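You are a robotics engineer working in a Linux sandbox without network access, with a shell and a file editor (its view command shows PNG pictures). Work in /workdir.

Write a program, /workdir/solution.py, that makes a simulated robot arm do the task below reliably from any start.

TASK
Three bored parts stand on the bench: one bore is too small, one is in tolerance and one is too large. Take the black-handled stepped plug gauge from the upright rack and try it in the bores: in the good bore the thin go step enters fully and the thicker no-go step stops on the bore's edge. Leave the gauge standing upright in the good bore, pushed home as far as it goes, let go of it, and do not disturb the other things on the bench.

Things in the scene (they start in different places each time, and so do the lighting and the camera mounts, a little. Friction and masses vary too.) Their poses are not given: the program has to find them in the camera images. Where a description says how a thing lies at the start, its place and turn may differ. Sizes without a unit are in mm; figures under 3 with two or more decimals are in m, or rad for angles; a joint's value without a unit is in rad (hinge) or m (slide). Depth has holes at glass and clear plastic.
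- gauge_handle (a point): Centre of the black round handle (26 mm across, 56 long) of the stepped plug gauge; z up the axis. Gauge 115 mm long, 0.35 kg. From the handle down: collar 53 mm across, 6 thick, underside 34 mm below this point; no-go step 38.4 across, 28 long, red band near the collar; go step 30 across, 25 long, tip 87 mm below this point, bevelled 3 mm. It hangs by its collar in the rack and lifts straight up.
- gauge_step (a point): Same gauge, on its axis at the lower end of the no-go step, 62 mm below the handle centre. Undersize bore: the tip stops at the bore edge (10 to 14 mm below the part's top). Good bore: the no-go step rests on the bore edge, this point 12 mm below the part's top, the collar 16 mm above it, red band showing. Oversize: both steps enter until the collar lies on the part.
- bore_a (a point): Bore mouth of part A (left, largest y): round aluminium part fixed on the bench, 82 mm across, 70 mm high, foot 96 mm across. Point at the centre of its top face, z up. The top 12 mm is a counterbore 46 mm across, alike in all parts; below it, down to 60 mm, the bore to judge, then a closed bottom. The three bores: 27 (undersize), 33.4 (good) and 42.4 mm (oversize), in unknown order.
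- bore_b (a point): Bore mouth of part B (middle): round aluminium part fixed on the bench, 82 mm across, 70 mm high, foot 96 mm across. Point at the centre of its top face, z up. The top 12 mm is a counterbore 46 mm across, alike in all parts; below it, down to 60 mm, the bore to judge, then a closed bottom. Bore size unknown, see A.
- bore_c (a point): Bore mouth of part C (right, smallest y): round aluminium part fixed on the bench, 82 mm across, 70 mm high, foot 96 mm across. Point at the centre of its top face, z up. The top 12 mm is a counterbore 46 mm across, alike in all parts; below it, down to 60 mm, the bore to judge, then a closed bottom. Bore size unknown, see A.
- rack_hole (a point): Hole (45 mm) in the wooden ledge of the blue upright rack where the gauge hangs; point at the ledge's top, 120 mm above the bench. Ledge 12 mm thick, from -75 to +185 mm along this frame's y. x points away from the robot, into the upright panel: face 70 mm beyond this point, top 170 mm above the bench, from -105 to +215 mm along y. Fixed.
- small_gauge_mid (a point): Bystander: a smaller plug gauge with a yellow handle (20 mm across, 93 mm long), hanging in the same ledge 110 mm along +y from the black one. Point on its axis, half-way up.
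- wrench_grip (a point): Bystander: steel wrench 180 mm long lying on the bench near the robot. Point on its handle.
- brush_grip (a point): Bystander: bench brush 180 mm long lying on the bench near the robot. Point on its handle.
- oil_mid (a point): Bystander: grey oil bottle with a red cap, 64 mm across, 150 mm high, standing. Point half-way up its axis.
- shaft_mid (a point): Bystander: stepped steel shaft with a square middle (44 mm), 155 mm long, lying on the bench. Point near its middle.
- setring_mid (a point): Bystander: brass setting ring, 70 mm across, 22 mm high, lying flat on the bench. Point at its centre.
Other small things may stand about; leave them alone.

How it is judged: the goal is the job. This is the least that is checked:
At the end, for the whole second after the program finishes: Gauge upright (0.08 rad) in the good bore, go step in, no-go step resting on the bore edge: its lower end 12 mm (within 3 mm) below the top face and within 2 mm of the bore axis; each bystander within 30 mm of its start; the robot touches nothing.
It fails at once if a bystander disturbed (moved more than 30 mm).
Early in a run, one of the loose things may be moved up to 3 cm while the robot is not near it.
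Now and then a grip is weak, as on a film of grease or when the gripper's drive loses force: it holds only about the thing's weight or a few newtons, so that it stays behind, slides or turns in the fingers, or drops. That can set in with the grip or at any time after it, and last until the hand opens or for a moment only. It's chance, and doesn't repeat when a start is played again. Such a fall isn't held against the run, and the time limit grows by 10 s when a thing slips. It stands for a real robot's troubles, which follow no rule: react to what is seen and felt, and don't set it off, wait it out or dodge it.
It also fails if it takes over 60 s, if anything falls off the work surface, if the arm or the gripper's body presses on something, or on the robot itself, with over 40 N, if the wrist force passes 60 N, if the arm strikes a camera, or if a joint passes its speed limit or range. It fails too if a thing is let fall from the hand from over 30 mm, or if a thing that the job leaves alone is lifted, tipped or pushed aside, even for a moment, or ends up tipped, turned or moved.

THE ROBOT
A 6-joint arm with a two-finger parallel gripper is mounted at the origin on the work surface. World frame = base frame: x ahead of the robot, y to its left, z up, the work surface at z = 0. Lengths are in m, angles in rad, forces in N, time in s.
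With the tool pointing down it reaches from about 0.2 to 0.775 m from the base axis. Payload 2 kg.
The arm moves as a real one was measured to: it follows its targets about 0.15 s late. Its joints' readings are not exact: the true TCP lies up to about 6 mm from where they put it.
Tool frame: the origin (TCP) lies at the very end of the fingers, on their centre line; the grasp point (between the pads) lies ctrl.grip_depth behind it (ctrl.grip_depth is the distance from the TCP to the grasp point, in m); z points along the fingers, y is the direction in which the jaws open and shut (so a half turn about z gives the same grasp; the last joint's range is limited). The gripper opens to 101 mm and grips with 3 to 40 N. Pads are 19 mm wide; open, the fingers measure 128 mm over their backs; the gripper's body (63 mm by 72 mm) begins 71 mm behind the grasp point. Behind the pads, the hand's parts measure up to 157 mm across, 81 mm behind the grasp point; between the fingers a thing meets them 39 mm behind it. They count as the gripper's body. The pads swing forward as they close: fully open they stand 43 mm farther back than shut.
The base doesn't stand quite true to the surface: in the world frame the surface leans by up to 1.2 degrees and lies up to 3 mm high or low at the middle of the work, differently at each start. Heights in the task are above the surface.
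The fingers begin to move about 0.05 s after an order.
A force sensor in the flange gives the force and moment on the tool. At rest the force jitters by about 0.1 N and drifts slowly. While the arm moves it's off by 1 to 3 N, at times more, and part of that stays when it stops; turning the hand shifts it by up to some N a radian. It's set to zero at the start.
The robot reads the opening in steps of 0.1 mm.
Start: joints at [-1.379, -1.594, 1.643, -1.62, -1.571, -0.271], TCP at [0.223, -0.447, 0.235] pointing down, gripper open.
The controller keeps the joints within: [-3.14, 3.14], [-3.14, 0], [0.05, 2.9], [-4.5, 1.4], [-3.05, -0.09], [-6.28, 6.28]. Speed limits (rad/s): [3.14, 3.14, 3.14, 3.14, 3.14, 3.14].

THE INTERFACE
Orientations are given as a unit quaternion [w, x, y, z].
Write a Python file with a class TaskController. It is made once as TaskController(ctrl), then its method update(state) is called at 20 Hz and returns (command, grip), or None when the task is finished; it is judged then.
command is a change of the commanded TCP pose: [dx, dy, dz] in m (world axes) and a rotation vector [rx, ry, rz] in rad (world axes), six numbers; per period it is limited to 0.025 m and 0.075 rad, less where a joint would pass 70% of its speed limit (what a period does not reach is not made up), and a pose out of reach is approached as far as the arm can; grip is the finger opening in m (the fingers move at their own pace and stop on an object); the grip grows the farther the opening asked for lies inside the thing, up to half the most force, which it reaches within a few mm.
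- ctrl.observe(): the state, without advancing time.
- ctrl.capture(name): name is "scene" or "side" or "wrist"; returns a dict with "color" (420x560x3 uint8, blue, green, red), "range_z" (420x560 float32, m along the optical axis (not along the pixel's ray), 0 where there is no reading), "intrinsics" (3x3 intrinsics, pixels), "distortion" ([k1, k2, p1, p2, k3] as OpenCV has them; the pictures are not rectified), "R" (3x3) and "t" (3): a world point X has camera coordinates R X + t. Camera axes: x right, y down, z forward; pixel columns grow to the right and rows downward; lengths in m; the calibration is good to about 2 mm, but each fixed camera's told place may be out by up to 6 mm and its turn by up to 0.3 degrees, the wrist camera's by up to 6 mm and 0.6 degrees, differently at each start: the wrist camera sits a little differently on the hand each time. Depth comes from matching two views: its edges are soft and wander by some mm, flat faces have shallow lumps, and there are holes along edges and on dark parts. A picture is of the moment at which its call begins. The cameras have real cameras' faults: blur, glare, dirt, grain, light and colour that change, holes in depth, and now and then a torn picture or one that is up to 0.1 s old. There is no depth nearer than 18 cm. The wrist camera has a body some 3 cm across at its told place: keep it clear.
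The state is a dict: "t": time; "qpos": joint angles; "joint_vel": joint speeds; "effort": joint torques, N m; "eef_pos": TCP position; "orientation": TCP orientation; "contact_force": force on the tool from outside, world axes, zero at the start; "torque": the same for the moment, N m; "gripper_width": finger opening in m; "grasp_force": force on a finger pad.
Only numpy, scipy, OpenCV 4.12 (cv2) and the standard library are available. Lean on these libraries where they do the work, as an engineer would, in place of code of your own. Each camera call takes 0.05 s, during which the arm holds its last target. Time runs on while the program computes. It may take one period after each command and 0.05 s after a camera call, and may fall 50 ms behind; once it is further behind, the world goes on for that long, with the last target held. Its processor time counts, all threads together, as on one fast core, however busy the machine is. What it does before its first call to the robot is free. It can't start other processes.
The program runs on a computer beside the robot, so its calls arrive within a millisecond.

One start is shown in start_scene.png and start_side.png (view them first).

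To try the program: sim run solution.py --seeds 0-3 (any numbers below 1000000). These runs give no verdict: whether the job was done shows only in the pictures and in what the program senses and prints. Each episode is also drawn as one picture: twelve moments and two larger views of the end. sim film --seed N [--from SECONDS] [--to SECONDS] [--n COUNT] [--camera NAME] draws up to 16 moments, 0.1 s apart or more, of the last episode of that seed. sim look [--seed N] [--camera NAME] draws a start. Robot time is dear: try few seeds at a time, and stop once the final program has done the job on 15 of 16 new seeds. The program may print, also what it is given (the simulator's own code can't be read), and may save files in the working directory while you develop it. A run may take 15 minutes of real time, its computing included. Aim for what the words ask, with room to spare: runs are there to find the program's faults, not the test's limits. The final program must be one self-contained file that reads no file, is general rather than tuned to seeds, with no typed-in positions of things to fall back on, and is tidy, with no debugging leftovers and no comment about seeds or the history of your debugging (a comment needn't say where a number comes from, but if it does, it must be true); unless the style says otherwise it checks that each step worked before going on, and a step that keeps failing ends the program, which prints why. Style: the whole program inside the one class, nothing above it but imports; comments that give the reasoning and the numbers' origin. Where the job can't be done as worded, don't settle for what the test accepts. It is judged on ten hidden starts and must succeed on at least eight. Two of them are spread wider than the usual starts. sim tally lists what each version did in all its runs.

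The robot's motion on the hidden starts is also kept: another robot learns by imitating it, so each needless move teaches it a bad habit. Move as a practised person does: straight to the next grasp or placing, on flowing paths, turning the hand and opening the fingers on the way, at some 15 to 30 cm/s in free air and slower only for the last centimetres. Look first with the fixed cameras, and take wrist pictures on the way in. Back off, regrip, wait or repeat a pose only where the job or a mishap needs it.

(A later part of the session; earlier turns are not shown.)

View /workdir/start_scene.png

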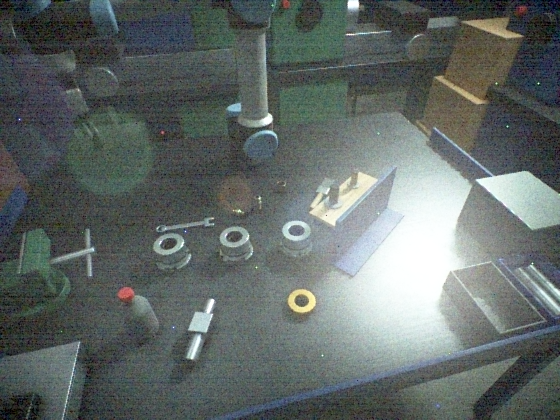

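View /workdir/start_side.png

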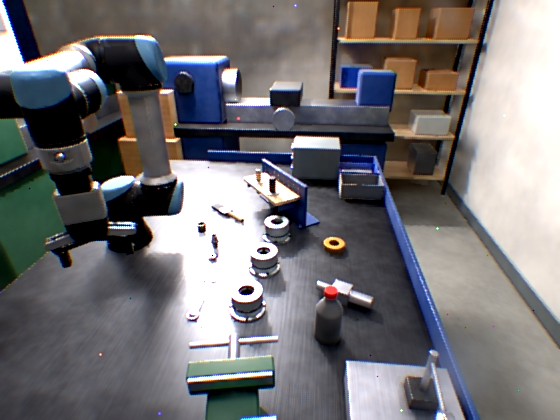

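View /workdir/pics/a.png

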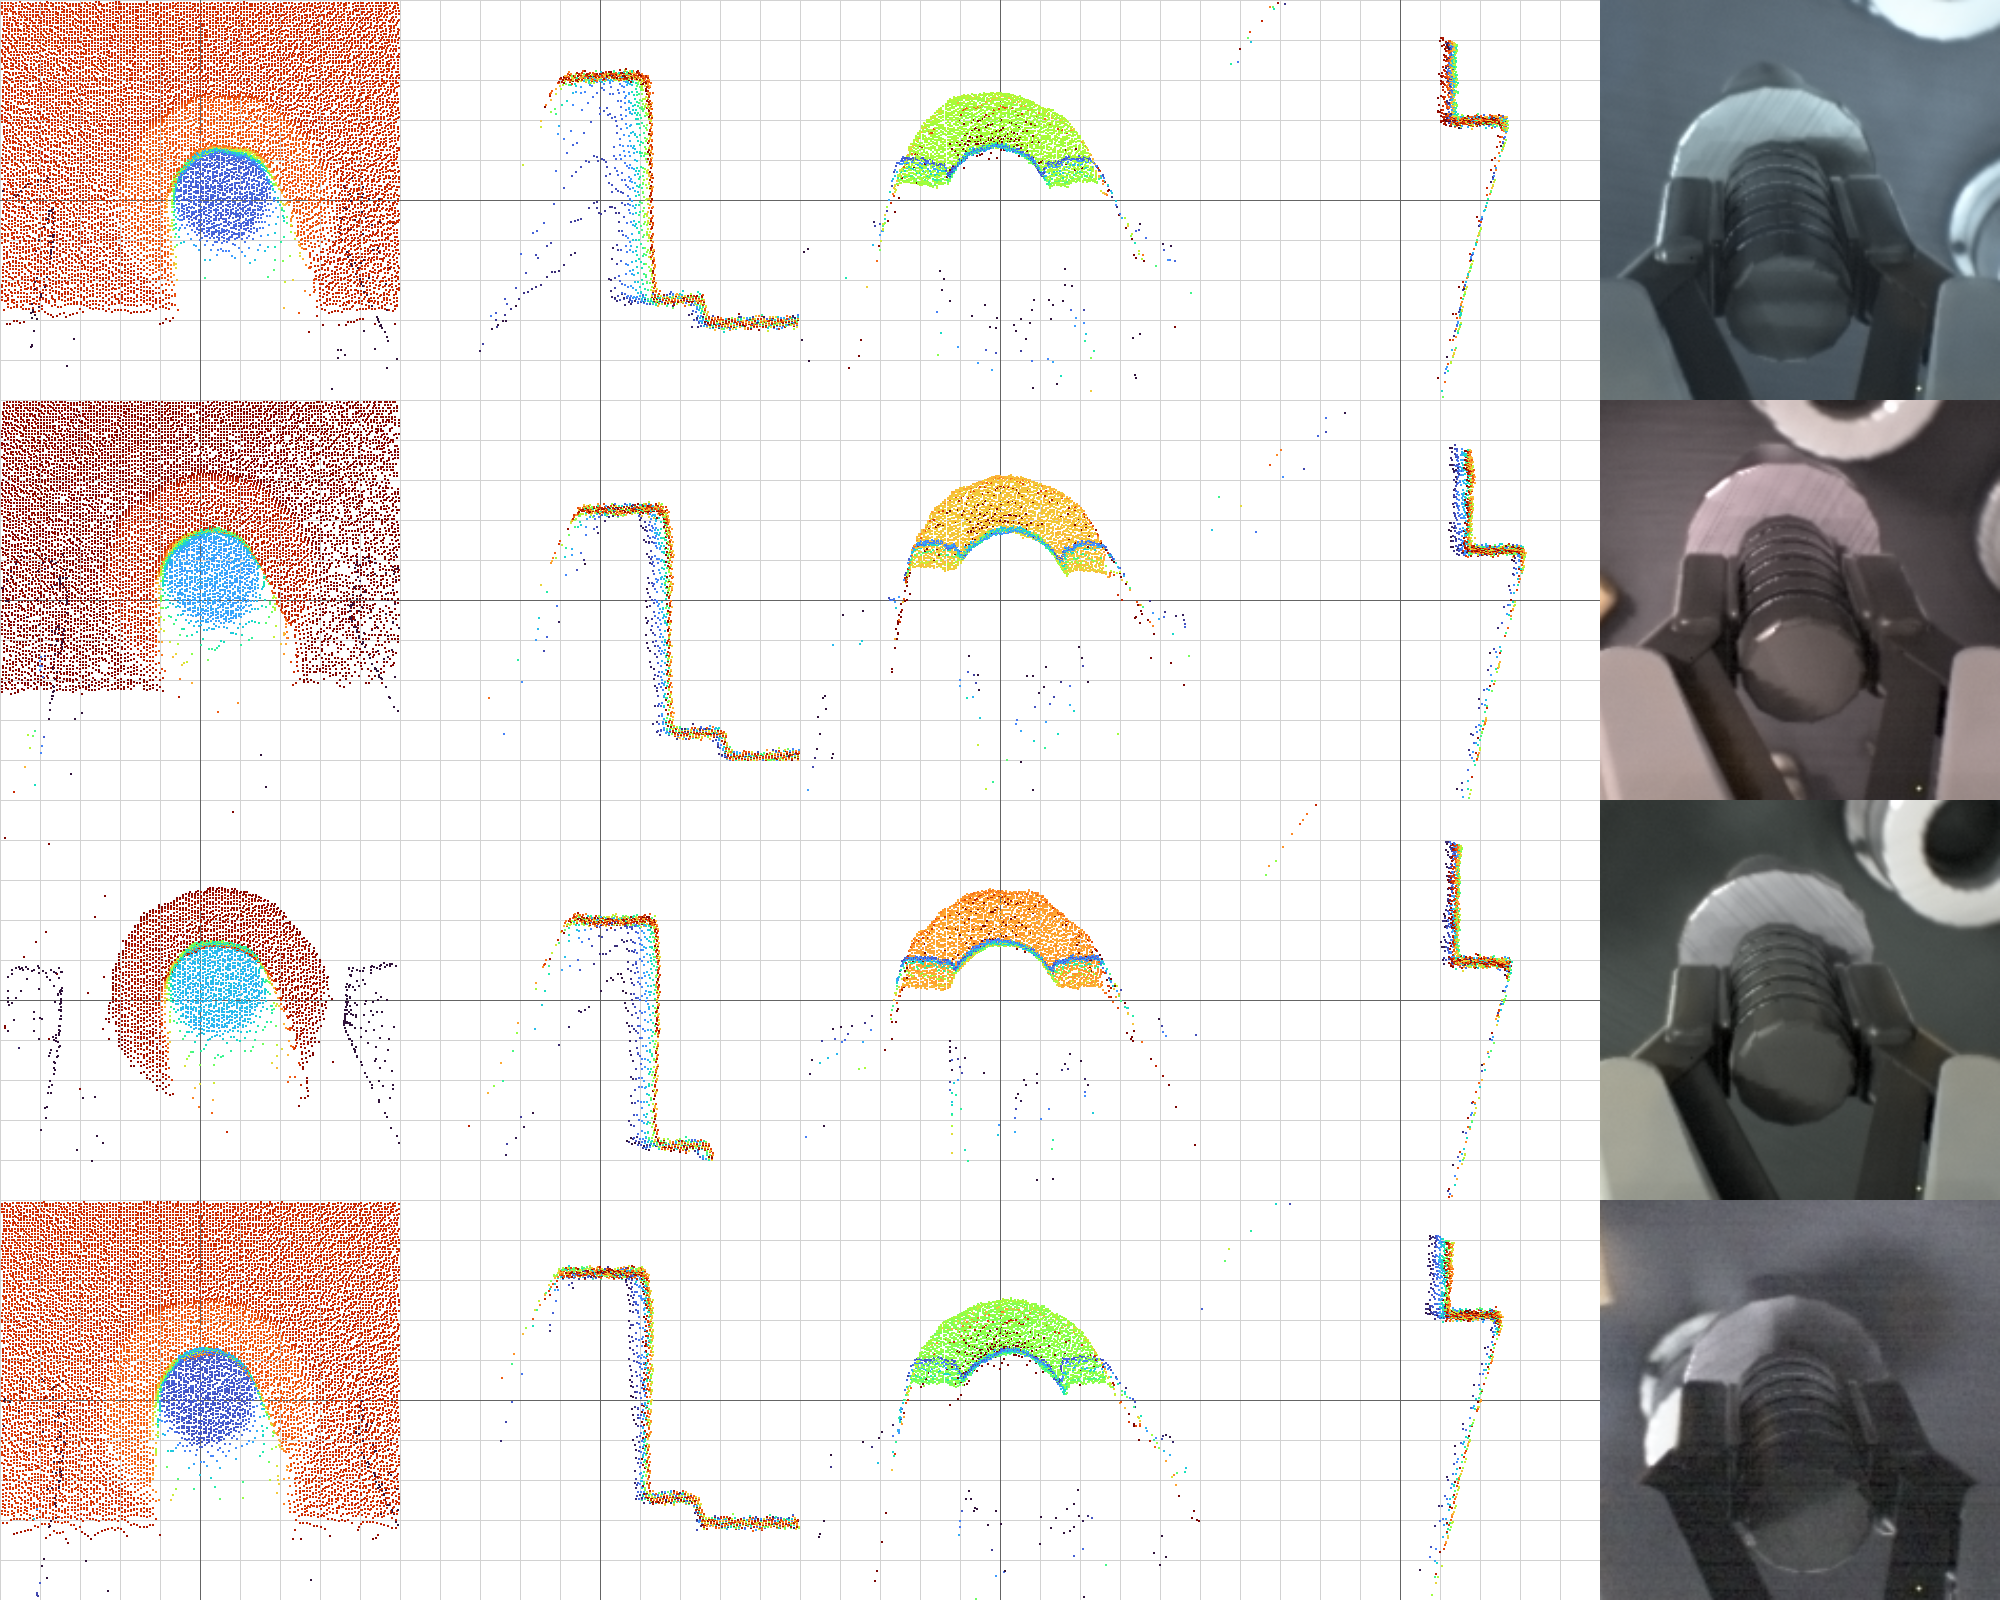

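```bash
cd /workdir; cat > solution.py <<'E'
import itertools

import cv2
import numpy as np
from scipy.optimize import least_squares
from scipy.spatial import cKDTree
from scipy.spatial.transform import Rotation, Slerp


class TaskController:
    """Takes the plug gauge from its rack and leaves it seated in the good bore.

    1. The fixed cameras give the bench plane, the three parts and the rack.
    2. On the way to the gauge the wrist camera sizes the bores, so that the likeliest
       one is tried first. The verdict is the gauge's: how deep it goes in.
    3. The held gauge and the bore are measured in the same wrist picture. That cancels
       the errors of the camera mount and the joint readings (6 mm each), which are far
       more than the go step's 1.7 mm of radial play.

    Only depth is used: unlike colour it is hardly touched by glare or dim light.
    The job is a generator that yields once per control period. A gauge's pose is the
    pair (handle centre, unit axis from the tip towards the handle). Units: m, rad, N, s.
    """

    # Shapes, from the task's description. Outlines are (radius, height) polylines about
    # the gauge's handle centre and the centre of a part's top face.
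    GAUGE = 1e-3 * np.array([(0, 28), (13, 28), (13, -28), (26.5, -28), (26.5, -34), (19.2, -34),
                             (19.2, -62), (15, -62), (15, -84), (12, -87), (0, -87)])
    PART = 1e-3 * np.array([(21.2, -12), (23, -12), (23, 0), (41, 0), (41, -50)])
    TIP = 0.087                      # handle centre to tip
    PART_HEIGHT = 0.070
    COUNTERBORE = 0.012              # depth of the edge of the bore to judge
    SEATED = COUNTERBORE + 0.025     # depth of the tip with the whole go step in
    HANGING = 0.120 + 0.034          # height of the handle centre in the rack
    BORES = {"undersize": 0.027, "good": 0.0334, "oversize": 0.0424}

    # Motion.
    PERIOD = 0.05
    LAG = 0.17            # the arm trails its target by this much (measured)
    CRUISE = 0.28
    ACCEL = 0.8
    TURN_RATE = 0.9       # leaves room under the 0.075 rad a period for half steps made up
    TRAVEL_HEIGHT = 0.235  # empty hand: 53 mm over the handle, the tallest thing on its way
    OPEN = 0.058          # 16 mm each side of the handle, well short of the small gauge
    AJAR = 0.044          # for letting go, and for gripping among other things
    SHUT = 0.015          # far enough inside the handle for the full 20 N
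    TOUCH = 6.0           # twice the force sensor's error in motion
    BUMP = 18.0

    # Height maps: 4 mm cells over everything the arm can reach ahead of it.
    CELL = 0.004
    MAP_ORIGIN = np.array([0.1, -0.64])
    MAP_SHAPE = (180, 320)

    def __init__(self, ctrl):
        self.ctrl = ctrl
        self.job = self.run()
        self.state = None
        self.pos = self.rot = None    # the TCP pose wanted
        self.sent = None              # the TCP pose commanded so far
        self.grip = self.OPEN
        self.goal = None              # where the move under way should end, by the latest picture
        self.rays = {}
        self.gauge = None             # pose in the world, while it is not held
        self.held = None              # pose in the tool frame, while it is
        self.parts = []

    def update(self, state):
        self.state = state
        if self.sent is None:
            self.pos, self.rot = self.sent = self.tool_pose(state)
        try:
            next(self.job)
        except StopIteration:
            return None
        except RuntimeError as reason:
            print(f"Stopped: {reason}.")
            return None
        # Stay inside the controller's limits, so that the sum of the commands is known.
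        step = self.clip(self.pos - self.sent[0], 0.0245)
        turn = self.clip((self.rot * self.sent[1].inv()).as_rotvec(), 0.073)
        self.sent = self.sent[0] + step, Rotation.from_rotvec(turn) * self.sent[1]
        return np.r_[step, turn], self.grip

    # ------------------------------------------------------------------ the job

    def run(self):
        yield from self.survey()
        yield from self.reach_for_gauge()
        for _ in range(8):
            if self.held is None:
                yield from self.take_gauge()
            if self.held is not None:
                part = self.likeliest_part()
                outcome = yield from self.try_bore(part)
                if outcome == "good":
                    yield from self.let_go()
                elif outcome != "lost":
                    print(f"Part {part['name']}: {outcome}.")
                    if outcome in self.BORES:
                        part["felt"] = outcome
                    continue
            # Let go of or lost, the gauge now rests by itself: where, decides what is left to do.
            yield from self.locate_gauge()
            for part in self.parts:
                if self.verdict(self.gauge, part) == "good":
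                    yield from self.stand_clear()
                    print(f"The gauge is seated in part {part['name']}, the good bore.")
                    return
            print("The gauge is neither in the hand nor seated: taking it again.")
            yield from self.reach_again()
        raise RuntimeError("the gauge is not seated after eight tries")

    def survey(self):
        """Finds the bench, the parts and the rack with the fixed cameras."""
        for _ in range(4):
            self.start_pictures = {name: self.ctrl.capture(name) for name in ("scene", "side")}
            clouds = [self.cloud(name, picture) for name, picture in self.start_pictures.items()]
            # Each camera's heights count from the bench as it sees it, which hides its own tilt.
            planes = [self.fit_bench(cloud) for cloud in clouds]
            self.bench = np.mean(planes, axis=0)
            self.up = self.normal(self.bench)
            self.heights = np.max([self.height_map(*view) for view in zip(clouds, planes)], axis=0)
            spots, rack = self.find_parts(), self.find_rack()
            if spots and rack and self.calibrate_wrist():
                break
            yield
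        else:
            raise RuntimeError("the cameras do not show three parts, the rack and the fingers")
        self.parts = [{"name": name, "mouth": self.above(spot, self.PART_HEIGHT), "sizes": [], "felt": None}
                      for name, spot in zip("ABC", sorted(spots, key=lambda spot: -spot[1]))]
        self.rack_yaw = rack[1]
        self.gauge = self.above(rack[0], self.HANGING), self.up

    def reach_for_gauge(self):
        """One sweep over the parts, sizing their bores, and down around the handle."""
        # Jaws along the ledge keep the fingers off the panel; the camera passes well over it.
        rot = self.hand_rotation(self.up, self.heading(self.rack_yaw))
        grasp = self.grasp_position(rot)
        over = self.above(grasp, self.TRAVEL_HEIGHT)
        bend, views = self.plan_sweep(over, rot)
        looks = [(view, lambda part=part: self.look_at_bore(part)) for part, view in views]
        looks += [(point, lambda: self.aim_at_gauge(rot))
                  for point in (over + 0.07 * self.unit(bend - over), grasp + 0.064 * self.up)]
        legs = [(bend, self.CRUISE, 1.0), (over, self.CRUISE, 0.04), (grasp, 0.13, 0)]
        if (yield from self.glide(legs, rot, (self.pos, over), looks, self.bump_guard())):
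            raise RuntimeError("the hand met something on its way to the gauge")

    def plan_sweep(self, over, rot):
        """The least bent path from which the camera sees into the bores, and where on it to look.

        Returns the control point of the curve and a list of (part, TCP position).
        """
        u = np.linspace(0, 1, 40)[:, None]
        turns = Slerp([0, 1], Rotation.concatenate([self.rot, rot]))(self.ease(u[:, 0]))
        outward = self.unit(np.cross(over - self.pos, self.up))
        plans = []
        for along, out in itertools.product((0.35, 0.5), np.arange(0, 0.45, 0.025)):
            bend = self.pos + along * (over - self.pos) + out * outward
            path = self.bezier(self.pos, bend, over, u)
            views, cost = [], out
            for part in self.parts:
                sight = turns.inv().apply(part["mouth"] - path) - self.mount[1]
                slant = np.arctan2(np.hypot(sight[:, 0], sight[:, 1]), sight[:, 2])
                # The picture ends 6 degrees ahead of straight down and the finger tips begin
                # 27 behind it; a mouth takes up 4 degrees either way.
                ahead = np.degrees(np.arctan2(sight[:, 0], sight[:, 2]))
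                slant += np.radians(5 * np.maximum(abs(ahead + 11) - 10, 0))
                views.append((part, path[slant.argmin()]))
                # Beyond some 28 degrees the counterbore's wall hides too much of the bore.
                cost += 0.5 * np.clip(slant.min() - np.radians(28), 0, 0.4)
            plans.append((cost, bend, views))
        return min(plans, key=lambda plan: plan[0])[1:]

    def take_gauge(self):
        """Shuts the fingers on the handle. Sets self.held if they found it."""
        centre, axis = self.gauge
        lying = self.angle(axis, self.rot.apply([0, 0, -1])) > 0.4
        if not (yield from self.shut_fingers(self.SHUT)):
            return
        pos, rot = self.tool_pose(self.state)
        self.held = rot.inv().apply(centre - pos), rot.inv().apply(axis)
        if lying:
            yield from self.stand_gauge_up()

    def shut_fingers(self, opening):
        """Shuts the fingers until they stop; tells whether that was on the handle."""
        self.grip = opening
        for _ in range(24):
            before = self.state["gripper_width"]
            yield
            width = self.state["gripper_width"]
            if width < 0.030 and before - width < 0.0004:
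                return self.has_handle()
        return False

    def has_handle(self):
        """The handle is 26 mm across; with it gone the fingers run on to SHUT."""
        return self.state["gripper_width"] > 0.021

    def stand_gauge_up(self):
        """Raises a lying gauge about its tip, letting it pivot between lightly shut pads."""
        centre, axis = self.held_in_world()
        tip = centre - self.TIP * axis
        # 6 N a pad still bears the 3.4 N weight, but not the weight's moment about the pads.
        for _ in range(20):
            excess = self.state["grasp_force"] - 6.0
            if abs(excess) < 1.0:
                break
            self.grip = max(self.grip, self.state["gripper_width"] - 0.004) + 4e-5 * excess
            yield
            yield
        pivot = self.pos - self.rot.apply([0, 0, self.ctrl.grip_depth])
        swing = self.rotation_between(pivot - tip, self.up).as_rotvec()
        arc = [tip + Rotation.from_rotvec(u * swing).apply(pivot - tip) + self.pos - pivot + 0.004 * u * self.up
               for u in np.linspace(0.2, 1, 5)]
        yield from self.glide([(point, 0.12, 0.02) for point in arc], guard=self.bump_guard())
        yield from self.settle()
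        self.held = np.array([0, 0, np.linalg.norm(pivot - tip) - self.TIP - self.ctrl.grip_depth]), -np.eye(3)[2]
        if not (yield from self.shut_fingers(self.SHUT)) or not self.see_held(self.wrist_view()):
            self.held = None

    def likeliest_part(self):
        """The good part in the order of bores that best suits what was seen and felt."""
        def misfit(order):
            return sum((part["felt"] not in (None, kind)) + sum((size - self.BORES[kind]) ** 2 for size in part["sizes"])
                       for part, kind in zip(self.parts, order))

        order = min(itertools.permutations(self.BORES), key=misfit)
        part = self.parts[order.index("good")]
        if part["felt"]:
            raise RuntimeError("no bore takes the go step and stops the no-go step")
        return part

    def try_bore(self, part):
        """Lifts the gauge, carries it over and feeds it into the bore until it stops.

        Returns the kind of bore, "lost", or what else cut the try short.
        """
        centre, axis = self.held_in_world()
        tip = centre - self.TIP * axis
        # A gauge that has turned in the fingers is set upright by leaning the hand.
        rot = self.rot
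        if self.angle(axis, self.up) > 0.035:
            rot = self.rotation_between(axis, self.up) * rot
        if self.angle(rot.apply([0, 0, -1]), self.up) > 0.7:
            raise RuntimeError("the gauge sits too crooked in the fingers")
        held = self.held

        def hand_at(depth):
            """TCP position that puts the tip on the bore's axis, this far below its mouth."""
            return part["mouth"] - depth * self.up - rot.apply(self.held[0] - self.TIP * self.held[1])

        def check_grip(view=None):
            if not self.see_held(view or self.wrist_view()):
                return None if self.has_handle() else "lost"
            if np.linalg.norm(self.held[0] - held[0]) > 0.008 or self.angle(self.held[1], held[1]) > 0.07:
                return "the gauge slipped in the fingers"

        def aim():
            view = self.wrist_view()
            self.see_part(part, view)
            trouble = check_grip(view)
            self.goal = hand_at(self.SEATED + 0.006)
            return trouble

        # The corner at the top of the lift starts only once the tip is above all on its way.
        near = np.linalg.norm((tip - part["mouth"])[:2]) < 0.03
        clear = self.PART_HEIGHT + 0.015 if near else self.tallest_between(tip, part["mouth"]) + 0.004
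        cut = 0 if near else 0.025
        level = max(clear + cut, self.height(tip))
        top = self.pos + (level - self.height(tip)) * self.up
        over = hand_at(self.PART_HEIGHT - level)
        # The arm is stiff (14 N/mm) and late, so it is slow just where the gauge may stop:
        # at the bore's edge and at its seat. 6 mm beyond the seat shows an oversize bore.
        legs = [(top, 0.18, cut), (over, self.CRUISE, 0 if near else 0.035),
                (hand_at(0.006), 0.12, 0), (hand_at(0.019), 0.02, 0),
                (hand_at(self.SEATED - 0.002), 0.04, 0), (hand_at(self.SEATED + 0.006), 0.011, 0)]
        if near:
            looks = [(over, aim)]
        else:
            looks = [(self.pos + 0.025 * self.up, check_grip),
                     (over + min(0.07, 0.5 * np.linalg.norm(top - over)) * self.unit(top - over), aim),
                     (hand_at(-0.038), aim)]
        bump = self.bump_guard()
        free = [self.state["contact_force"] @ self.up]

        def guard():
            if not self.has_handle():
                return "lost"
            push = self.state["contact_force"] @ self.up
            gap = self.state["eef_pos"] - hand_at(0)
            entering = gap @ self.up < 0.008 and np.linalg.norm(gap[:2]) < 0.02 and self.pos[2] < self.state["eef_pos"][2]
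            if not entering:
                free.append(push)
            elif push - np.median(free[-9:]) > self.TOUCH:
                return "stopped"
            return bump()

        outcome = yield from self.glide(legs, rot, (top, over), looks, guard)
        if outcome in (None, "stopped"):
            # Take back the lead the target has over the arm, which would go on building force.
            self.pos = self.pos + max((self.state["eef_pos"] - self.pos) @ self.up, 0) * self.up
            outcome = yield from self.judge(part)
        elif outcome != "lost":
            yield from self.settle()
            if not self.see_held(self.wrist_view()) and not self.has_handle():
                outcome = "lost"
            elif self.is_over_rest():
                yield from self.set_back()
                outcome = "lost"
        if outcome == "lost":
            self.held = None
        return outcome

    def is_over_rest(self):
        """Whether the gauge has not yet left the line on which it was lifted."""
        return np.linalg.norm(np.cross(self.held_in_world()[0] - self.gauge[0], self.up)) < 0.004

    def set_back(self):
        """Lowers a badly held gauge to where it was taken from, for a new grip."""
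        drop = (self.held_in_world()[0] - self.gauge[0]) @ self.up
        if drop > 0.003:
            yield from self.glide([(self.pos - (drop - 0.002) * self.up, 0.08, 0)], guard=self.bump_guard())
            yield from self.settle()

    def judge(self, part):
        """Reads the stopped gauge against the part's top face."""
        for _ in range(3):
            yield
            view = self.wrist_view()
            if self.see_held(view):
                self.see_part(part, view)
                self.gauge = self.held_in_world(view)
                return self.verdict(self.gauge, part) or "the gauge caught on the way in"
            if not self.has_handle():
                break
        return "lost"

    def verdict(self, gauge, part):
        """The kind of bore that a gauge stopped at this pose shows, or None if it is not squarely in."""
        tip = gauge[0] - self.TIP * gauge[1] - part["mouth"]
        depth, off_axis = -tip @ self.up, np.linalg.norm(np.cross(tip, self.up))
        if off_axis > 0.008 or self.angle(gauge[1], self.up) > 0.08:
            return None
        if abs(depth - self.SEATED) < 0.0025:
            return "good"
        if depth > self.SEATED + 0.004:
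            return "oversize"
        # The bevel would have led a tip within 4.7 mm of the axis into the good bore.
        if abs(depth - self.COUNTERBORE) < 0.004 and off_axis < 0.003:
            return "undersize"
        return None

    def let_go(self):
        """Opens the fingers and lifts them past the handle."""
        yield from self.open_fingers(self.AJAR, 0.031)
        self.held = None
        yield from self.stand_clear()

    def open_fingers(self, opening, enough):
        self.grip = opening
        for _ in range(30):
            yield
            if self.state["gripper_width"] > enough:
                return
        raise RuntimeError("the fingers do not open")

    def stand_clear(self):
        """Backs the open hand off until the finger tips are 15 mm past the handle's end."""
        back = self.rot.apply([0, 0, -1])
        rise = (self.gauge[0] - self.pos) @ back + 0.028 + 0.015
        if rise > 0.005:
            yield from self.glide([(self.pos + rise * back, 0.16, 0)])
            yield from self.settle()

    # ------------------------------------------------------------------ getting a lost gauge back

    def locate_gauge(self):
        """Sets self.gauge: where it last rested if it is still there, else wherever it fell."""
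        if self.grip < self.AJAR:
            yield from self.open_fingers(self.OPEN, self.AJAR)
            yield from self.settle()
        for _ in range(2):
            view = self.wrist_view()
            # It stayed behind, or it fell into the bore under the hand.
            part = min(self.parts, key=lambda part: np.linalg.norm(part["mouth"] - view["pos"]))
            sunk = [(part["mouth"] + (self.TIP - depth) * self.up, self.up) for depth in (0.013, self.SEATED, 0.053)]
            pose = self.fit_gauge(self.off_fingers(view), [self.gauge] + sunk, view)
            if pose and self.angle(pose[1], self.up) < 0.1:
                self.gauge = pose
                self.see_part(part, view)
                return
            yield
        yield from self.search_bench()

    def search_bench(self):
        """Finds a fallen gauge: the fixed cameras show what is new, the wrist camera checks it."""
        lost_at = self.pos
        if self.height(self.pos) < self.TRAVEL_HEIGHT - 0.02:
            yield from self.glide([(self.above(self.pos, self.TRAVEL_HEIGHT), 0.18, 0)], guard=self.bump_guard())
        rejected = []
        for _ in range(4):
            points = yield from self.new_thing_at_rest(lost_at, rejected)
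            spot = points.mean(axis=0)
            # 30 mm ahead of the fingers a thing is in the middle of the free part of the picture.
            rot = self.hand_rotation(self.up, self.rot.apply([1, 0, 0]))
            post = self.above(spot - rot.apply([0.03, 0, 0]), self.TRAVEL_HEIGHT)
            if not 0.2 < np.linalg.norm(post[:2]) < 0.775:
                raise RuntimeError("the gauge has fallen out of reach")
            yield from self.glide([(post, self.CRUISE, 0)], rot)
            yield from self.settle()
            view = self.wrist_view()
            seen = self.near(view["world"], spot, 0.1)
            # 15 mm covers the disagreement between the cameras.
            seen = seen[(cKDTree(points).query(seen)[0] < 0.015) & (self.height(seen, view["bench"]) > 0.008)]
            if len(seen) > 200:
                middle = seen.mean(axis=0) - 0.012 * self.up
                length = np.linalg.svd(seen - seen.mean(axis=0), full_matrices=False)[2][0]
                axes = [self.unit(sign * length + rise * self.up) for sign in (1, -1) for rise in (0, 0.5)] + [self.up]
                fits = [self.fit_shape(seen, self.GAUGE, middle + shift * axis, axis, 0.0, 250)
                        for axis in axes for shift in (0, 0.02, 0.04)]
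                best = max(fits, key=lambda fit: fit[2])
                pose = self.fit_gauge(view["world"], [best[:2]], view)
                if pose:
                    self.gauge = pose
                    return
            rejected.append(spot)
        raise RuntimeError("the gauge cannot be found")

    def new_thing_at_rest(self, lost_at, rejected):
        """Points of the thing nearest to lost_at that was not there at the start, once it lies still."""
        last = None
        for _ in range(25):
            points = np.vstack([self.new_points(name) for name in self.start_pictures])
            cells = self.cells(points)
            mask = np.zeros(self.MAP_SHAPE, np.uint8)
            mask[tuple(cells.T)] = 1
            count, labels = cv2.connectedComponents(cv2.dilate(mask, np.ones((3, 3), np.uint8)))
            things = [points[labels[tuple(cells.T)] == label] for label in range(1, count)]
            # In full view the gauge covers some 500 pixels in each camera.
            things = [thing for thing in things if len(thing) > 100
                      and all(np.linalg.norm(thing.mean(axis=0) - spot) > 0.03 for spot in rejected[1:])]
            if things:
                thing = min(things, key=lambda thing: np.linalg.norm((thing.mean(axis=0) - lost_at)[:2]))
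                if last is not None and np.linalg.norm(thing.mean(axis=0) - last) < 0.003:
                    return thing
                last = thing.mean(axis=0)
            for _ in range(3):
                yield
        raise RuntimeError("the gauge is nowhere to be seen at rest")

    def new_points(self, name):
        """What a fixed camera sees in front of its first picture, the arm apart."""
        picture = self.ctrl.capture(name)
        now, before = picture["range_z"], self.start_pictures[name]["range_z"]
        nearer = cv2.morphologyEx((before - now > 0.012).astype(np.uint8) * (now > 0), cv2.MORPH_OPEN, np.ones((3, 3)))
        points = self.cloud(name, dict(picture, range_z=now * nearer))
        height = self.height(points)
        return points[(height > 0.005) & (height < 0.19) & (np.hypot(*points[:, :2].T) > 0.2) & self.on_map(points)]

    def reach_again(self):
        """Brings the open fingers around the handle of a gauge that stands, leans or lies."""
        centre, axis = self.gauge
        tilt = self.angle(axis, self.up)
        if tilt < 0.6:
            rot = self.hand_rotation(axis, self.rot.apply([1, 0, 0]))
        elif tilt < 2.0:
            # From above, the tip pointing to the camera's side, where it stays in sight.
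            rot = self.hand_rotation(self.up, -axis)
            self.grip = self.AJAR
        else:
            raise RuntimeError("the gauge has come to rest upside down")
        grasp = self.grasp_position(rot)
        back = rot.apply([0, 0, -1])
        legs, looks, turn = [(grasp, 0.08, 0)], [], None
        if np.linalg.norm(np.cross(self.pos - grasp, back)) > 0.008 or (rot * self.rot.inv()).magnitude() > 0.1:
            # Line up above the rack and the handle's end, then come straight in.
            over = grasp + max((self.TRAVEL_HEIGHT - 0.02 - self.height(grasp)) / (back @ self.up), 0.07) * back
            legs = [(over, self.CRUISE, 0.02), (grasp + 0.03 * back, 0.18, 0), (grasp, 0.05, 0)]
            turn = self.pos, over
            if self.height(self.pos) < self.TRAVEL_HEIGHT - 0.04:
                lift = self.pos + (self.TRAVEL_HEIGHT - 0.02 - self.height(self.pos)) * self.rot.apply([0, 0, -1])
                legs.insert(0, (lift, 0.18, 0.02))
                turn = lift, over
            looks = [(grasp + 0.06 * back, lambda: self.aim_at_gauge(rot))]
        if (yield from self.glide(legs, rot, turn, looks, self.bump_guard())):
            raise RuntimeError("something is in the way of the fingers")

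    # ------------------------------------------------------------------ motion

    def glide(self, legs, rot=None, turn=None, looks=(), guard=None):
        """Follows legs of (point, speed, corner cut) as one smooth move.

        The hand turns to rot between the two path points in turn. Each (point, function) in
        looks is called as the arm passes that point, and may move self.goal; the path is then
        eased over by as much. A look or the guard ends the move by returning a reason, which
        is passed on.
        """
        path, times = self.time_path(legs)
        rot = self.rot if rot is None else rot
        turning = Slerp([0, 1], Rotation.concatenate([self.rot, rot]))

        def time_at(point):
            return times[np.linalg.norm(path - point, axis=1).argmin()]

        # Slow down the stretch on which the hand turns if the turn needs longer.
        begin, end = (time_at(point) for point in turn) if turn else (0, times[-1])
        span = max(end - begin, 1.5 * (rot * self.rot.inv()).magnitude() / self.TURN_RATE, 1e-3)
        times = times + (span - (end - begin)) * np.clip((times - begin) / max(end - begin, 1e-6), 0, 1)
        looks = sorted(((time_at(point) + self.LAG - self.PERIOD, look) for point, look in looks), key=lambda look: look[0])
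        self.goal, shift, t, due = path[-1], np.zeros(3), 0.0, None
        while t < max(times[-1], begin + span) or due or np.linalg.norm(self.goal - path[-1] - shift) > 3e-4:
            reason = (guard and guard()) or (due and due())
            if reason:
                return reason
            # A picture holds the target for one period: half of it is made up before, half after.
            t += self.PERIOD * (1.5 if due else 1)
            due = looks.pop(0)[1] if looks and not due and t >= looks[0][0] else None
            t += self.PERIOD * (0.5 if due else 0)
            shift += self.clip(0.5 * (self.goal - path[-1] - shift), 0.003)
            self.pos = shift + [np.interp(t, times, coordinate) for coordinate in path.T]
            self.rot = turning(self.ease((t - begin) / span))
            yield

    def time_path(self, legs):
        """Points along the legs with rounded corners, and the times to be there."""
        corners = [self.pos] + [leg[0] for leg in legs]
        cuts = [0] + [leg[2] for leg in legs[:-1]] + [0]
        points, caps = [self.pos], [legs[0][1]]
        u = np.linspace(0, 1, 41)[1:, None]
        ends = []
        for i, (a, b) in enumerate(zip(corners, corners[1:])):
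            # Where two cuts overlap on a leg, the smaller keeps up to half of it.
            length, way = np.linalg.norm(b - a), self.unit(b - a)
            cut_a = min(cuts[i], max(length - cuts[i + 1], length / 2))
            ends.append((a + cut_a * way, b - min(cuts[i + 1], length - cut_a) * way))
        for i, (first, last) in enumerate(ends):
            pieces = [first + u * (last - first)]
            if i + 1 < len(ends):
                pieces.append(self.bezier(last, corners[i + 1], ends[i + 1][0], u))
            points += list(np.vstack(pieces))
            caps += [legs[i][1]] * (len(points) - len(caps))
        along = np.r_[0, np.cumsum(np.linalg.norm(np.diff(points, axis=0), axis=1))]
        if along[-1] < 1e-4:
            return np.array([points[0], points[-1]]), np.array([0, self.PERIOD])
        s = np.linspace(0, along[-1], int(along[-1] / 0.001) + 3)
        path = np.column_stack([np.interp(s, along, coordinate) for coordinate in np.transpose(points)])
        cap = np.array(caps)[np.searchsorted(along, s).clip(0, len(caps) - 1)]
        # Speed squared: within the caps, the curves' sideways acceleration and ACCEL along the path.
        reach = min(6, (len(s) - 1) // 2)
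        curve = np.linalg.norm(path[2 * reach:] - 2 * path[reach:-reach] + path[:-2 * reach], axis=1) / (reach * s[1]) ** 2
        square = np.minimum(cap ** 2, 1.5 * self.ACCEL / (np.pad(curve, reach) + 1e-6))
        square[[0, -1]] = 0
        gain = 2 * self.ACCEL * s
        square = np.minimum(np.minimum.accumulate(square - gain) + gain,
                            np.minimum.accumulate((square + gain)[::-1])[::-1] - gain)
        speed = np.sqrt(square.clip(0))
        return path, np.r_[0, np.cumsum(2 * s[1] / (speed[1:] + speed[:-1]))]

    def settle(self):
        """Lets the arm catch up with its target."""
        for _ in range(8):
            if np.linalg.norm(self.state["eef_pos"] - self.pos) < 0.002:
                return
            yield

    def bump_guard(self):
        """A guard that ends a move when the wrist force has grown by BUMP, and takes back the target's lead."""
        start = self.state["contact_force"]

        def guard():
            force = self.state["contact_force"]
            if min(np.linalg.norm(force - start), np.linalg.norm(force)) > self.BUMP:
                self.pos = self.state["eef_pos"].copy()
                return "the hand or the gauge bumped into something"
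        return guard

    def grasp_position(self, rot):
        """TCP position for the middle of the handle, or nearer its end if the gauge has to pivot."""
        centre, axis = self.gauge
        along = 0.008 if self.angle(axis, rot.apply([0, 0, -1])) > 0.4 else 0
        pos = centre + along * axis + rot.apply([0, 0, self.ctrl.grip_depth])
        return pos + max(0.006 - self.height(pos), 0) * self.up

    def tallest_between(self, a, b):
        """Height of the tallest thing near the line from a to b, the gauge's old place apart."""
        spots = self.MAP_ORIGIN + (np.indices(self.MAP_SHAPE).transpose(1, 2, 0) + 0.5) * self.CELL
        line = (b - a)[:2]
        along = np.clip((spots - a[:2]) @ line / (line @ line), 0, 1)
        # 42 mm: the collar's radius and 15 for the map's error. The median drops stray depth readings.
        near = np.linalg.norm(spots - a[:2] - along[..., None] * line, axis=2) < 0.042
        heights = cv2.medianBlur(self.heights, 3)
        in_rack = np.linalg.norm(spots - self.rack_hole, axis=2) < 0.04
        return max(np.where(in_rack, 0.120, heights)[near].max(), self.PART_HEIGHT)

    # ------------------------------------------------------------------ fixed cameras

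    def cloud(self, name, picture, frame=None):
        """The picture's depth readings as points, in the world or in a given (R, t) frame."""
        if name not in self.rays:
            pixels = np.indices(picture["range_z"].shape)[::-1].reshape(2, -1).T.astype(np.float32)
            rays = cv2.undistortPoints(pixels[:, None], picture["intrinsics"], np.asarray(picture["distortion"], float))
            self.rays[name] = cv2.convertPointsToHomogeneous(rays)[:, 0]
        depth = picture["range_z"].ravel()
        R, t = frame or (picture["R"].T, -picture["R"].T @ picture["t"])
        seen = np.flatnonzero(depth)
        return (self.rays[name][seen] * depth[seen, None]) @ R.T.astype(np.float32) + t.astype(np.float32)

    def fit_bench(self, points):
        """The plane z = a x + b y + c of the bench, or None if too little of it is seen."""
        points = points[::23].astype(float)
        points = points[(points[:, 0] > 0.15) & (np.hypot(*points[:, :2].T) < 0.8) & (abs(points[:, 2]) < 0.03)]
        terms = np.c_[points[:, :2], np.ones(len(points))]
        keep = np.ones(len(points), bool)
        for tolerance in (0.012, 0.006, 0.004, 0.003, 0.003):
            plane = np.linalg.lstsq(terms[keep], points[keep, 2], rcond=None)[0]
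            keep = abs(terms @ plane - points[:, 2]) < tolerance
        return plane if keep.sum() > 300 else None

    def height_map(self, points, plane):
        """The greatest height seen in each cell (-1: none), leaving out the arm above 0.21 m."""
        height = self.height(points, plane).astype(np.float32)
        keep = self.on_map(points) & (height > -0.02) & (height < 0.21)
        heights = np.full(self.MAP_SHAPE, -1, np.float32)
        np.maximum.at(heights, tuple(self.cells(points[keep]).T), height[keep])
        return heights

    def band(self, low, high):
        return ((self.heights > low) & (self.heights < high)).astype(np.float32)

    def share(self, cells, shape):
        """For each place on the map, the share of a shape around it that the cells fill."""
        return cv2.filter2D(cells, -1, shape.astype(np.float32) / shape.sum(), borderType=cv2.BORDER_CONSTANT)

    def find_parts(self):
        """Three rings 70 mm high with nothing as high just around them, or None."""
        radius = np.hypot(*np.mgrid[-18:19, -18:19] * self.CELL)
        top = self.band(0.058, 0.082)
        score = (self.share(top, (radius > 0.022) & (radius < 0.040))
                 - 1.5 * self.share(top, (radius > 0.052) & (radius < 0.068)))
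        spots = []
        for _ in range(3):
            _, best, _, (column, row) = cv2.minMaxLoc(score)
            if best < 0.5:     # parts score about 0.9, the rest of the bench up to 0.4
                return None
            spots.append(self.MAP_ORIGIN + (np.array([row, column]) + 0.5) * self.CELL)
            cv2.circle(score, (column, row), 20, -1, -1)
        return spots

    def find_rack(self):
        """Place of the gauge's hole and yaw of the rack, from its ledge, panel and two handles, or None."""
        low = self.band(-0.02, 0.09)
        ledge, tall = self.band(0.108, 0.135) - low, self.band(0.150, 0.195) - low
        grid = np.mgrid[-58:59, -58:59] * self.CELL

        def match(yaw):
            x, y = np.tensordot([[np.cos(yaw), np.sin(yaw)], [-np.sin(yaw), np.cos(yaw)]], grid, 1)
            score = (self.share(ledge, (x > -0.035) & (x < 0.06) & (y > -0.075) & (y < 0.185))
                     + self.share(tall, (x > 0.068) & (x < 0.082) & (y > -0.105) & (y < 0.215))
                     + 0.5 * self.share(tall, (np.hypot(x, y) < 0.013) | (np.hypot(x, y - 0.11) < 0.010)))
            _, best, _, (column, row) = cv2.minMaxLoc(score)
            return best, yaw, row, column

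        yaw = max(map(match, np.radians(np.arange(-60, 101, 10))))[1]
        best, yaw, row, column = max(map(match, yaw + np.radians(np.arange(-6, 7, 2))))
        self.rack_hole = self.MAP_ORIGIN + (np.array([row, column]) + 0.5) * self.CELL
        return (self.rack_hole, yaw) if best > 1.0 else None     # the rack scores about 1.7

    # ------------------------------------------------------------------ wrist camera

    def calibrate_wrist(self):
        """Finds the camera's place on the hand, correcting it sideways by where it sees the open fingers."""
        state = self.ctrl.observe()
        picture = self.ctrl.capture("wrist")
        pos, rot = self.tool_pose(state)
        R = rot.inv().as_matrix() @ picture["R"].T
        t = rot.inv().apply(-picture["R"].T @ picture["t"] - pos)
        self.told_mount = self.mount = R, t
        # The fingers are too near for depth and show as a hole in it. Lay that hole on the
        # plane of their tips, 43 mm back when fully open: its front edge is the pads' 9.5 mm.
        hand = cv2.medianBlur((picture["range_z"] < 0.2).astype(np.uint8), 7)
        _, labels, stats, _ = cv2.connectedComponentsWithStats(hand)
        hand = labels == 1 + stats[1:, cv2.CC_STAT_AREA].argmax()
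        rays = self.cloud("wrist", dict(picture, range_z=hand.astype(np.float32)), (R, np.zeros(3)))
        outline = t + rays * (-0.043 - t[2]) / rays[:, 2:]
        tips = []
        for side in (1, -1):
            finger = outline[abs(side * outline[:, 1] - 0.056) < 0.02]
            if len(finger) < 200:
                return False
            front = np.sort(finger[:, 0])[-30]
            tips.append((front - 0.0095, np.median(finger[finger[:, 0] > front - 0.004, 1]), 0))
        error = np.mean(tips, axis=0)
        self.mount = R, t - error
        return np.linalg.norm(error) < 0.012 and abs(tips[0][0] - tips[1][0]) < 0.006

    def wrist_view(self):
        """A wrist picture as points in the tool frame and the world, with the hand's pose and velocity."""
        picture = self.ctrl.capture("wrist")
        R = picture["R"].T @ self.told_mount[0].T
        pos = -picture["R"].T @ picture["t"] - R @ self.told_mount[1]
        tool = self.cloud("wrist", picture, self.mount)
        world = tool @ R.T.astype(np.float32) + pos.astype(np.float32)
        bench = self.fit_bench(world)
        if bench is None or self.angle(self.normal(bench), self.up) > 0.03:
            bench = self.bench
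        return {"tool": tool, "world": world, "pos": pos, "rot": Rotation.from_matrix(R), "bench": bench,
                "camera": pos + R @ self.mount[1], "velocity": (self.sent[0] - pos) / self.LAG}

    def off_fingers(self, view):
        """The view's world points without those on the fingers (19 mm wide, ending at the TCP)."""
        x, y, z = view["tool"].T
        return view["world"][(z > 0.006) | (abs(x) > 0.014) | (abs(y) < self.state["gripper_width"] / 2 - 0.004)]

    def outline_distance(self, points, outline, origin, axis):
        """Distance of each point from a solid of revolution."""
        offset = points - origin
        height = offset @ axis
        radius = np.sqrt(np.maximum(np.einsum("ij,ij->i", offset, offset) - height ** 2, 0))
        dr, dh = np.diff(outline, axis=0).T[..., None]
        r, h = radius - outline[:-1, :1], height - outline[:-1, 1:]
        along = np.clip((r * dr + h * dh) / (dr ** 2 + dh ** 2), 0, 1)
        return np.sqrt(((r - along * dr) ** 2 + (h - along * dh) ** 2).min(axis=0))

    def fit_shape(self, points, outline, origin, axis, stiffness, count=600):
        """Fits a solid of revolution; returns origin, axis and the number of points on it.

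        stiffness (mm of residual per rad) holds the axis to the one given; None fixes it.
        """
        some = points[::max(len(points) // count, 1)].astype(float)
        across = np.linalg.svd(axis[None])[2][1:]

        def pose(p):
            return origin + 1e-3 * p[:3], axis if stiffness is None else self.unit(axis + 0.02 * p[3:] @ across)

        def residuals(p):
            return np.r_[1e3 * self.outline_distance(some, outline, *pose(p)), (stiffness or 0) * 0.02 * p[3:]]

        p = np.zeros(3 if stiffness is None else 5)
        for scale in (2.5, 0.6):     # mm: first to draw the shape in, then the depth's own noise
            p = least_squares(residuals, p, loss="cauchy", f_scale=scale, max_nfev=15, ftol=1e-4, xtol=1e-3).x
        return *pose(p), int((self.outline_distance(points, outline, *pose(p)) < 0.0012).sum())

    def fit_gauge(self, points, guesses, view):
        """Pose of the gauge among the points, starting from the best of the guesses, or None."""
        points = points[np.any([self.near(points, centre, 0.1, mask=True) for centre, _ in guesses[:1] + guesses[-1:]], axis=0)]
        some = points[::max(len(points) // 2500, 1)]

        def support(guess):
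            # Only a gauge has an upright wall at its handle; any flat face could pass for the collar.
            closeness = np.exp(-(self.outline_distance(some, self.GAUGE, *guess) / 0.003) ** 2)
            return closeness @ np.where(abs((some - guess[0]) @ guess[1]) < 0.024, 3, 1)

        centre, axis = max(guesses, key=support)
        for reach in (0.009, 0.003):
            close = points[self.outline_distance(points, self.GAUGE, centre, axis) < reach]
            if len(close) < 200:
                return None
            centre, axis, count = self.fit_shape(close, self.GAUGE, centre, axis, 0.0, 400)
        on = close[self.outline_distance(close, self.GAUGE, centre, axis) < 0.0012]
        on_handle = (abs((on - centre) @ axis) < 0.025).sum()
        return (centre, axis) if count > 0.7 * len(close) and on_handle > 60 else None

    def steady(self, old, new, view):
        """A measured place, trusted less along the hand's motion: the picture may be 0.1 s old."""
        smear = 0.1 * view["velocity"]
        return new + smear * (smear @ (old - new)) / (smear @ smear + 0.002 ** 2)

    def aim_at_gauge(self, rot):
        """Corrects the grasp under way from a wrist picture."""
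        view = self.wrist_view()
        centre, axis = self.gauge
        guesses = [(centre + offset, axis) for offset in 0.007 * (np.indices((3, 3, 3)).reshape(3, -1).T - 1)]
        pose = self.fit_gauge(self.off_fingers(view), guesses, view)
        if pose:
            self.gauge = self.steady(centre, pose[0], view), axis
            self.goal = self.grasp_position(rot)

    def see_held(self, view):
        """Measures the gauge in the hand, wherever it may have slid or turned; tells whether it was seen."""
        centre, axis = self.held
        pads = np.array([0, 0, -self.ctrl.grip_depth])
        guesses = []
        for slide, lean in itertools.product(np.arange(-0.012, 0.04, 0.004), (0, -0.15, 0.15, -0.3, 0.3)):
            turn = Rotation.from_rotvec([0, lean, 0])
            guesses.append((view["pos"] + view["rot"].apply(pads + turn.apply(centre - slide * axis - pads)),
                            (view["rot"] * turn).apply(axis)))
        pose = self.fit_gauge(self.off_fingers(view), guesses, view)
        if pose is None:
            return False
        # The bench in the same picture shows how far the camera's own tilt is out.
        axis = self.rotation_between(self.normal(view["bench"]), self.up).apply(pose[1])
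        self.held = view["rot"].inv().apply(pose[0] - view["pos"]), view["rot"].inv().apply(axis)
        return True

    def held_in_world(self, view=None):
        pos, rot = (view["pos"], view["rot"]) if view else (self.pos, self.rot)
        return pos + rot.apply(self.held[0]), rot.apply(self.held[1])

    def see_part(self, part, view):
        """Updates a part's place from a wrist view; returns its mouth in that view, or None."""
        points = self.near(view["world"], part["mouth"], 0.085)
        height = self.height(points, view["bench"]) - self.PART_HEIGHT
        points, top = points[(height > -0.045) & (height < 0.004)], points[abs(height) < 0.002]
        if len(top) < 400:
            return None
        # The place where most of the top face's points fall on the ring starts the fit.
        spots = part["mouth"][:2] + 0.004 * (np.indices((15, 15)).reshape(2, -1).T - 7)
        radius = np.linalg.norm(top[::len(top) // 300, None, :2] - spots, axis=2)
        spot = spots[(abs(radius - 0.032) < 0.009).sum(axis=0).argmax()]
        start = np.r_[spot, np.median(top[:, 2])]
        points = points[abs(np.linalg.norm(points[:, :2] - spot, axis=1) - 0.034) < 0.015]
        mouth, _, count = self.fit_shape(points, self.PART, start, self.normal(view["bench"]), None, 1200)
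        if count < 0.6 * len(points):
            return None
        part["mouth"] = self.steady(part["mouth"], mouth, view)
        return mouth

    def look_at_bore(self, part):
        """Sizes a bore by where the sight lines stop on the counterbore's floor and where they pass it."""
        view = self.wrist_view()
        mouth = self.see_part(part, view)
        if mouth is None:
            return
        up = self.normal(view["bench"])
        points = self.near(view["world"], mouth - 0.025 * up, 0.045) - mouth
        camera = view["camera"] - mouth
        depth = -points @ up
        on_floor = camera + (points - camera) * ((camera @ up + self.COUNTERBORE) / (camera @ up + depth))[:, None]
        radius = np.linalg.norm(np.cross(on_floor, up), axis=1)
        inside = (radius < 0.023) & (depth > self.COUNTERBORE - 0.003)
        if inside.sum() > 300:
            # The edge lies where as many sight lines fall inside it as went past the floor.
            passed = depth[inside] > self.COUNTERBORE + 0.004
            part["sizes"].append(2 * np.quantile(radius[inside], passed.mean()))

    # ------------------------------------------------------------------ geometry

    def height(self, points, plane=None):
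        plane = self.bench if plane is None else plane
        return points[..., 2] - points[..., :2] @ plane[:2] - plane[2]

    def above(self, spot, height):
        return np.r_[spot[:2], spot[:2] @ self.bench[:2] + self.bench[2] + height]

    def normal(self, plane):
        return self.unit(np.r_[-plane[:2], 1])

    def cells(self, points):
        return np.floor((points[:, :2] - self.MAP_ORIGIN) / self.CELL).astype(int)

    def on_map(self, points):
        cells = self.cells(points)
        return ((cells >= 0) & (cells < self.MAP_SHAPE)).all(axis=1)

    def hand_rotation(self, back, camera_side):
        """The hand pointing against back, its x axis (the camera's side) nearest to camera_side."""
        y = self.unit(np.cross(-back, camera_side))
        return Rotation.from_matrix(np.column_stack([np.cross(y, -back), y, -back]))

    @staticmethod
    def near(points, centre, reach, mask=False):
        offset = points - centre.astype(points.dtype)
        inside = np.einsum("ij,ij->i", offset, offset) < reach ** 2
        return inside if mask else points[inside]

    @staticmethod
    def tool_pose(state):
        return np.array(state["eef_pos"]), Rotation.from_quat(state["orientation"], scalar_first=True)

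    @staticmethod
    def rotation_between(a, b):
        return Rotation.align_vectors(b, a)[0]

    @staticmethod
    def heading(yaw):
        return np.array([np.cos(yaw), np.sin(yaw), 0])

    @staticmethod
    def angle(a, b):
        return np.arctan2(np.linalg.norm(np.cross(a, b)), a @ b)

    @staticmethod
    def unit(vector):
        return vector / max(np.linalg.norm(vector), 1e-9)

    @staticmethod
    def clip(vector, limit):
        return vector * limit / max(np.linalg.norm(vector), limit)

    @staticmethod
    def ease(u):
        u = np.clip(u, 0, 1)
        return u * u * (3 - 2 * u)

    @staticmethod
    def bezier(a, control, b, u):
        return (1 - u) ** 2 * a + 2 * u * (1 - u) * control + u ** 2 * b
E
cat > off1.py <<'E'
import pickle,numpy as np,time,glob,cv2
from solution import TaskController as T
from scipy.spatial.transform import Rotation as Ro
np.set_printoptions(precision=1,suppress=True,linewidth=170)
class Fake:
    grip_depth=.015
    def observe(s): return s.st
    def capture(s,n): return s.p[n]
for f in sorted(glob.glob('data/s*.pkl')):
    d=pickle.load(open(f,'rb'))
    for k in range(3):
        c=Fake();c.st=d['st'];c.p={n:d[n][k] for n in('scene','side','wrist')};T_=T(c);t=time.process_time()
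        if k: 
            print('  ',T_.calibrate_wrist(),(T_.told_mount[1]-T_.mount[1])*1e3);continue
        T_.update(d['st']);print(time.process_time()-t,(T_.told_mount[1]-T_.mount[1])*1e3,T_.gauge[0]*1e3,np.degrees(T_.rack_yaw),[round(T_.tallest_between(T_.gauge[0],p['mouth']),3) for p in T_.parts])
M=T_.told_mount
ini=[([[561,-4],[419,-117],[475,-315]],[610,266]),([[580,-25],[487,-162],[484,-355]],None),([[656,27],[615,-153],[646,-311]],None),([[500,155],[628,-104],[555,-343]],None)]
for k in range(4):
    d=pickle.load(open('data/a%d.pkl'%k,'rb'));c=Fake();S=T(c);S.told_mount=S.mount=M
    S.bench=S.fit_bench(S.cloud('wrist',d['pics'][8][2]));S.up=S.normal(S.bench)
    tags=[p[0] for p in d['pics']];g=d['pics'][tags.index('above')][1]['eef_pos']
    for i,(tag,st,pic) in enumerate(d['pics']):
        c.p={'wrist':pic};S.state=st;S.sent=(st['eef_pos'],);t=time.process_time();o=''
        if tag=='fly' and 2<i<17:
            for xy in ini[k][0]:
                p=dict(mouth=S.above(np.array(xy)*1e-3,.07),sizes=[]);S.look_at_bore(p);v=S.wrist_view()
                o+=' | '+('%s a%2.0f d%.1f'%(p['mouth']*1e3,np.degrees(S.angle(v['camera']-p['mouth'],S.up)),p['sizes'][0]*1e3) if p['sizes'] else ' '*30)
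        elif tag in('fly','above','down','at') and i>12:
            S.gauge=S.above(g,.154),S.up;v=S.wrist_view();ps=S.fit_gauge(S.off_fingers(v),[S.gauge],v);S.aim_at_gauge(Ro.from_euler('x',np.pi));o=(S.gauge[0]*1e3,ps and (ps[1]-S.normal(v['bench']))*57.3)
        elif tag!='fly':
            S.held=np.array([0,0,-.015]),np.array([0,0,-1.]);ok=S.see_held(S.wrist_view());o=(ok,S.held[0]*1e3,S.held[1][:2]*57.3,(S.held[0]-.087*S.held[1])*1e3)
        print(k,i,tag,round(time.process_time()-t,2),o)
E
OMP_NUM_THREADS=1 OPENBLAS_NUM_THREADS=1 python3 off1.py
```

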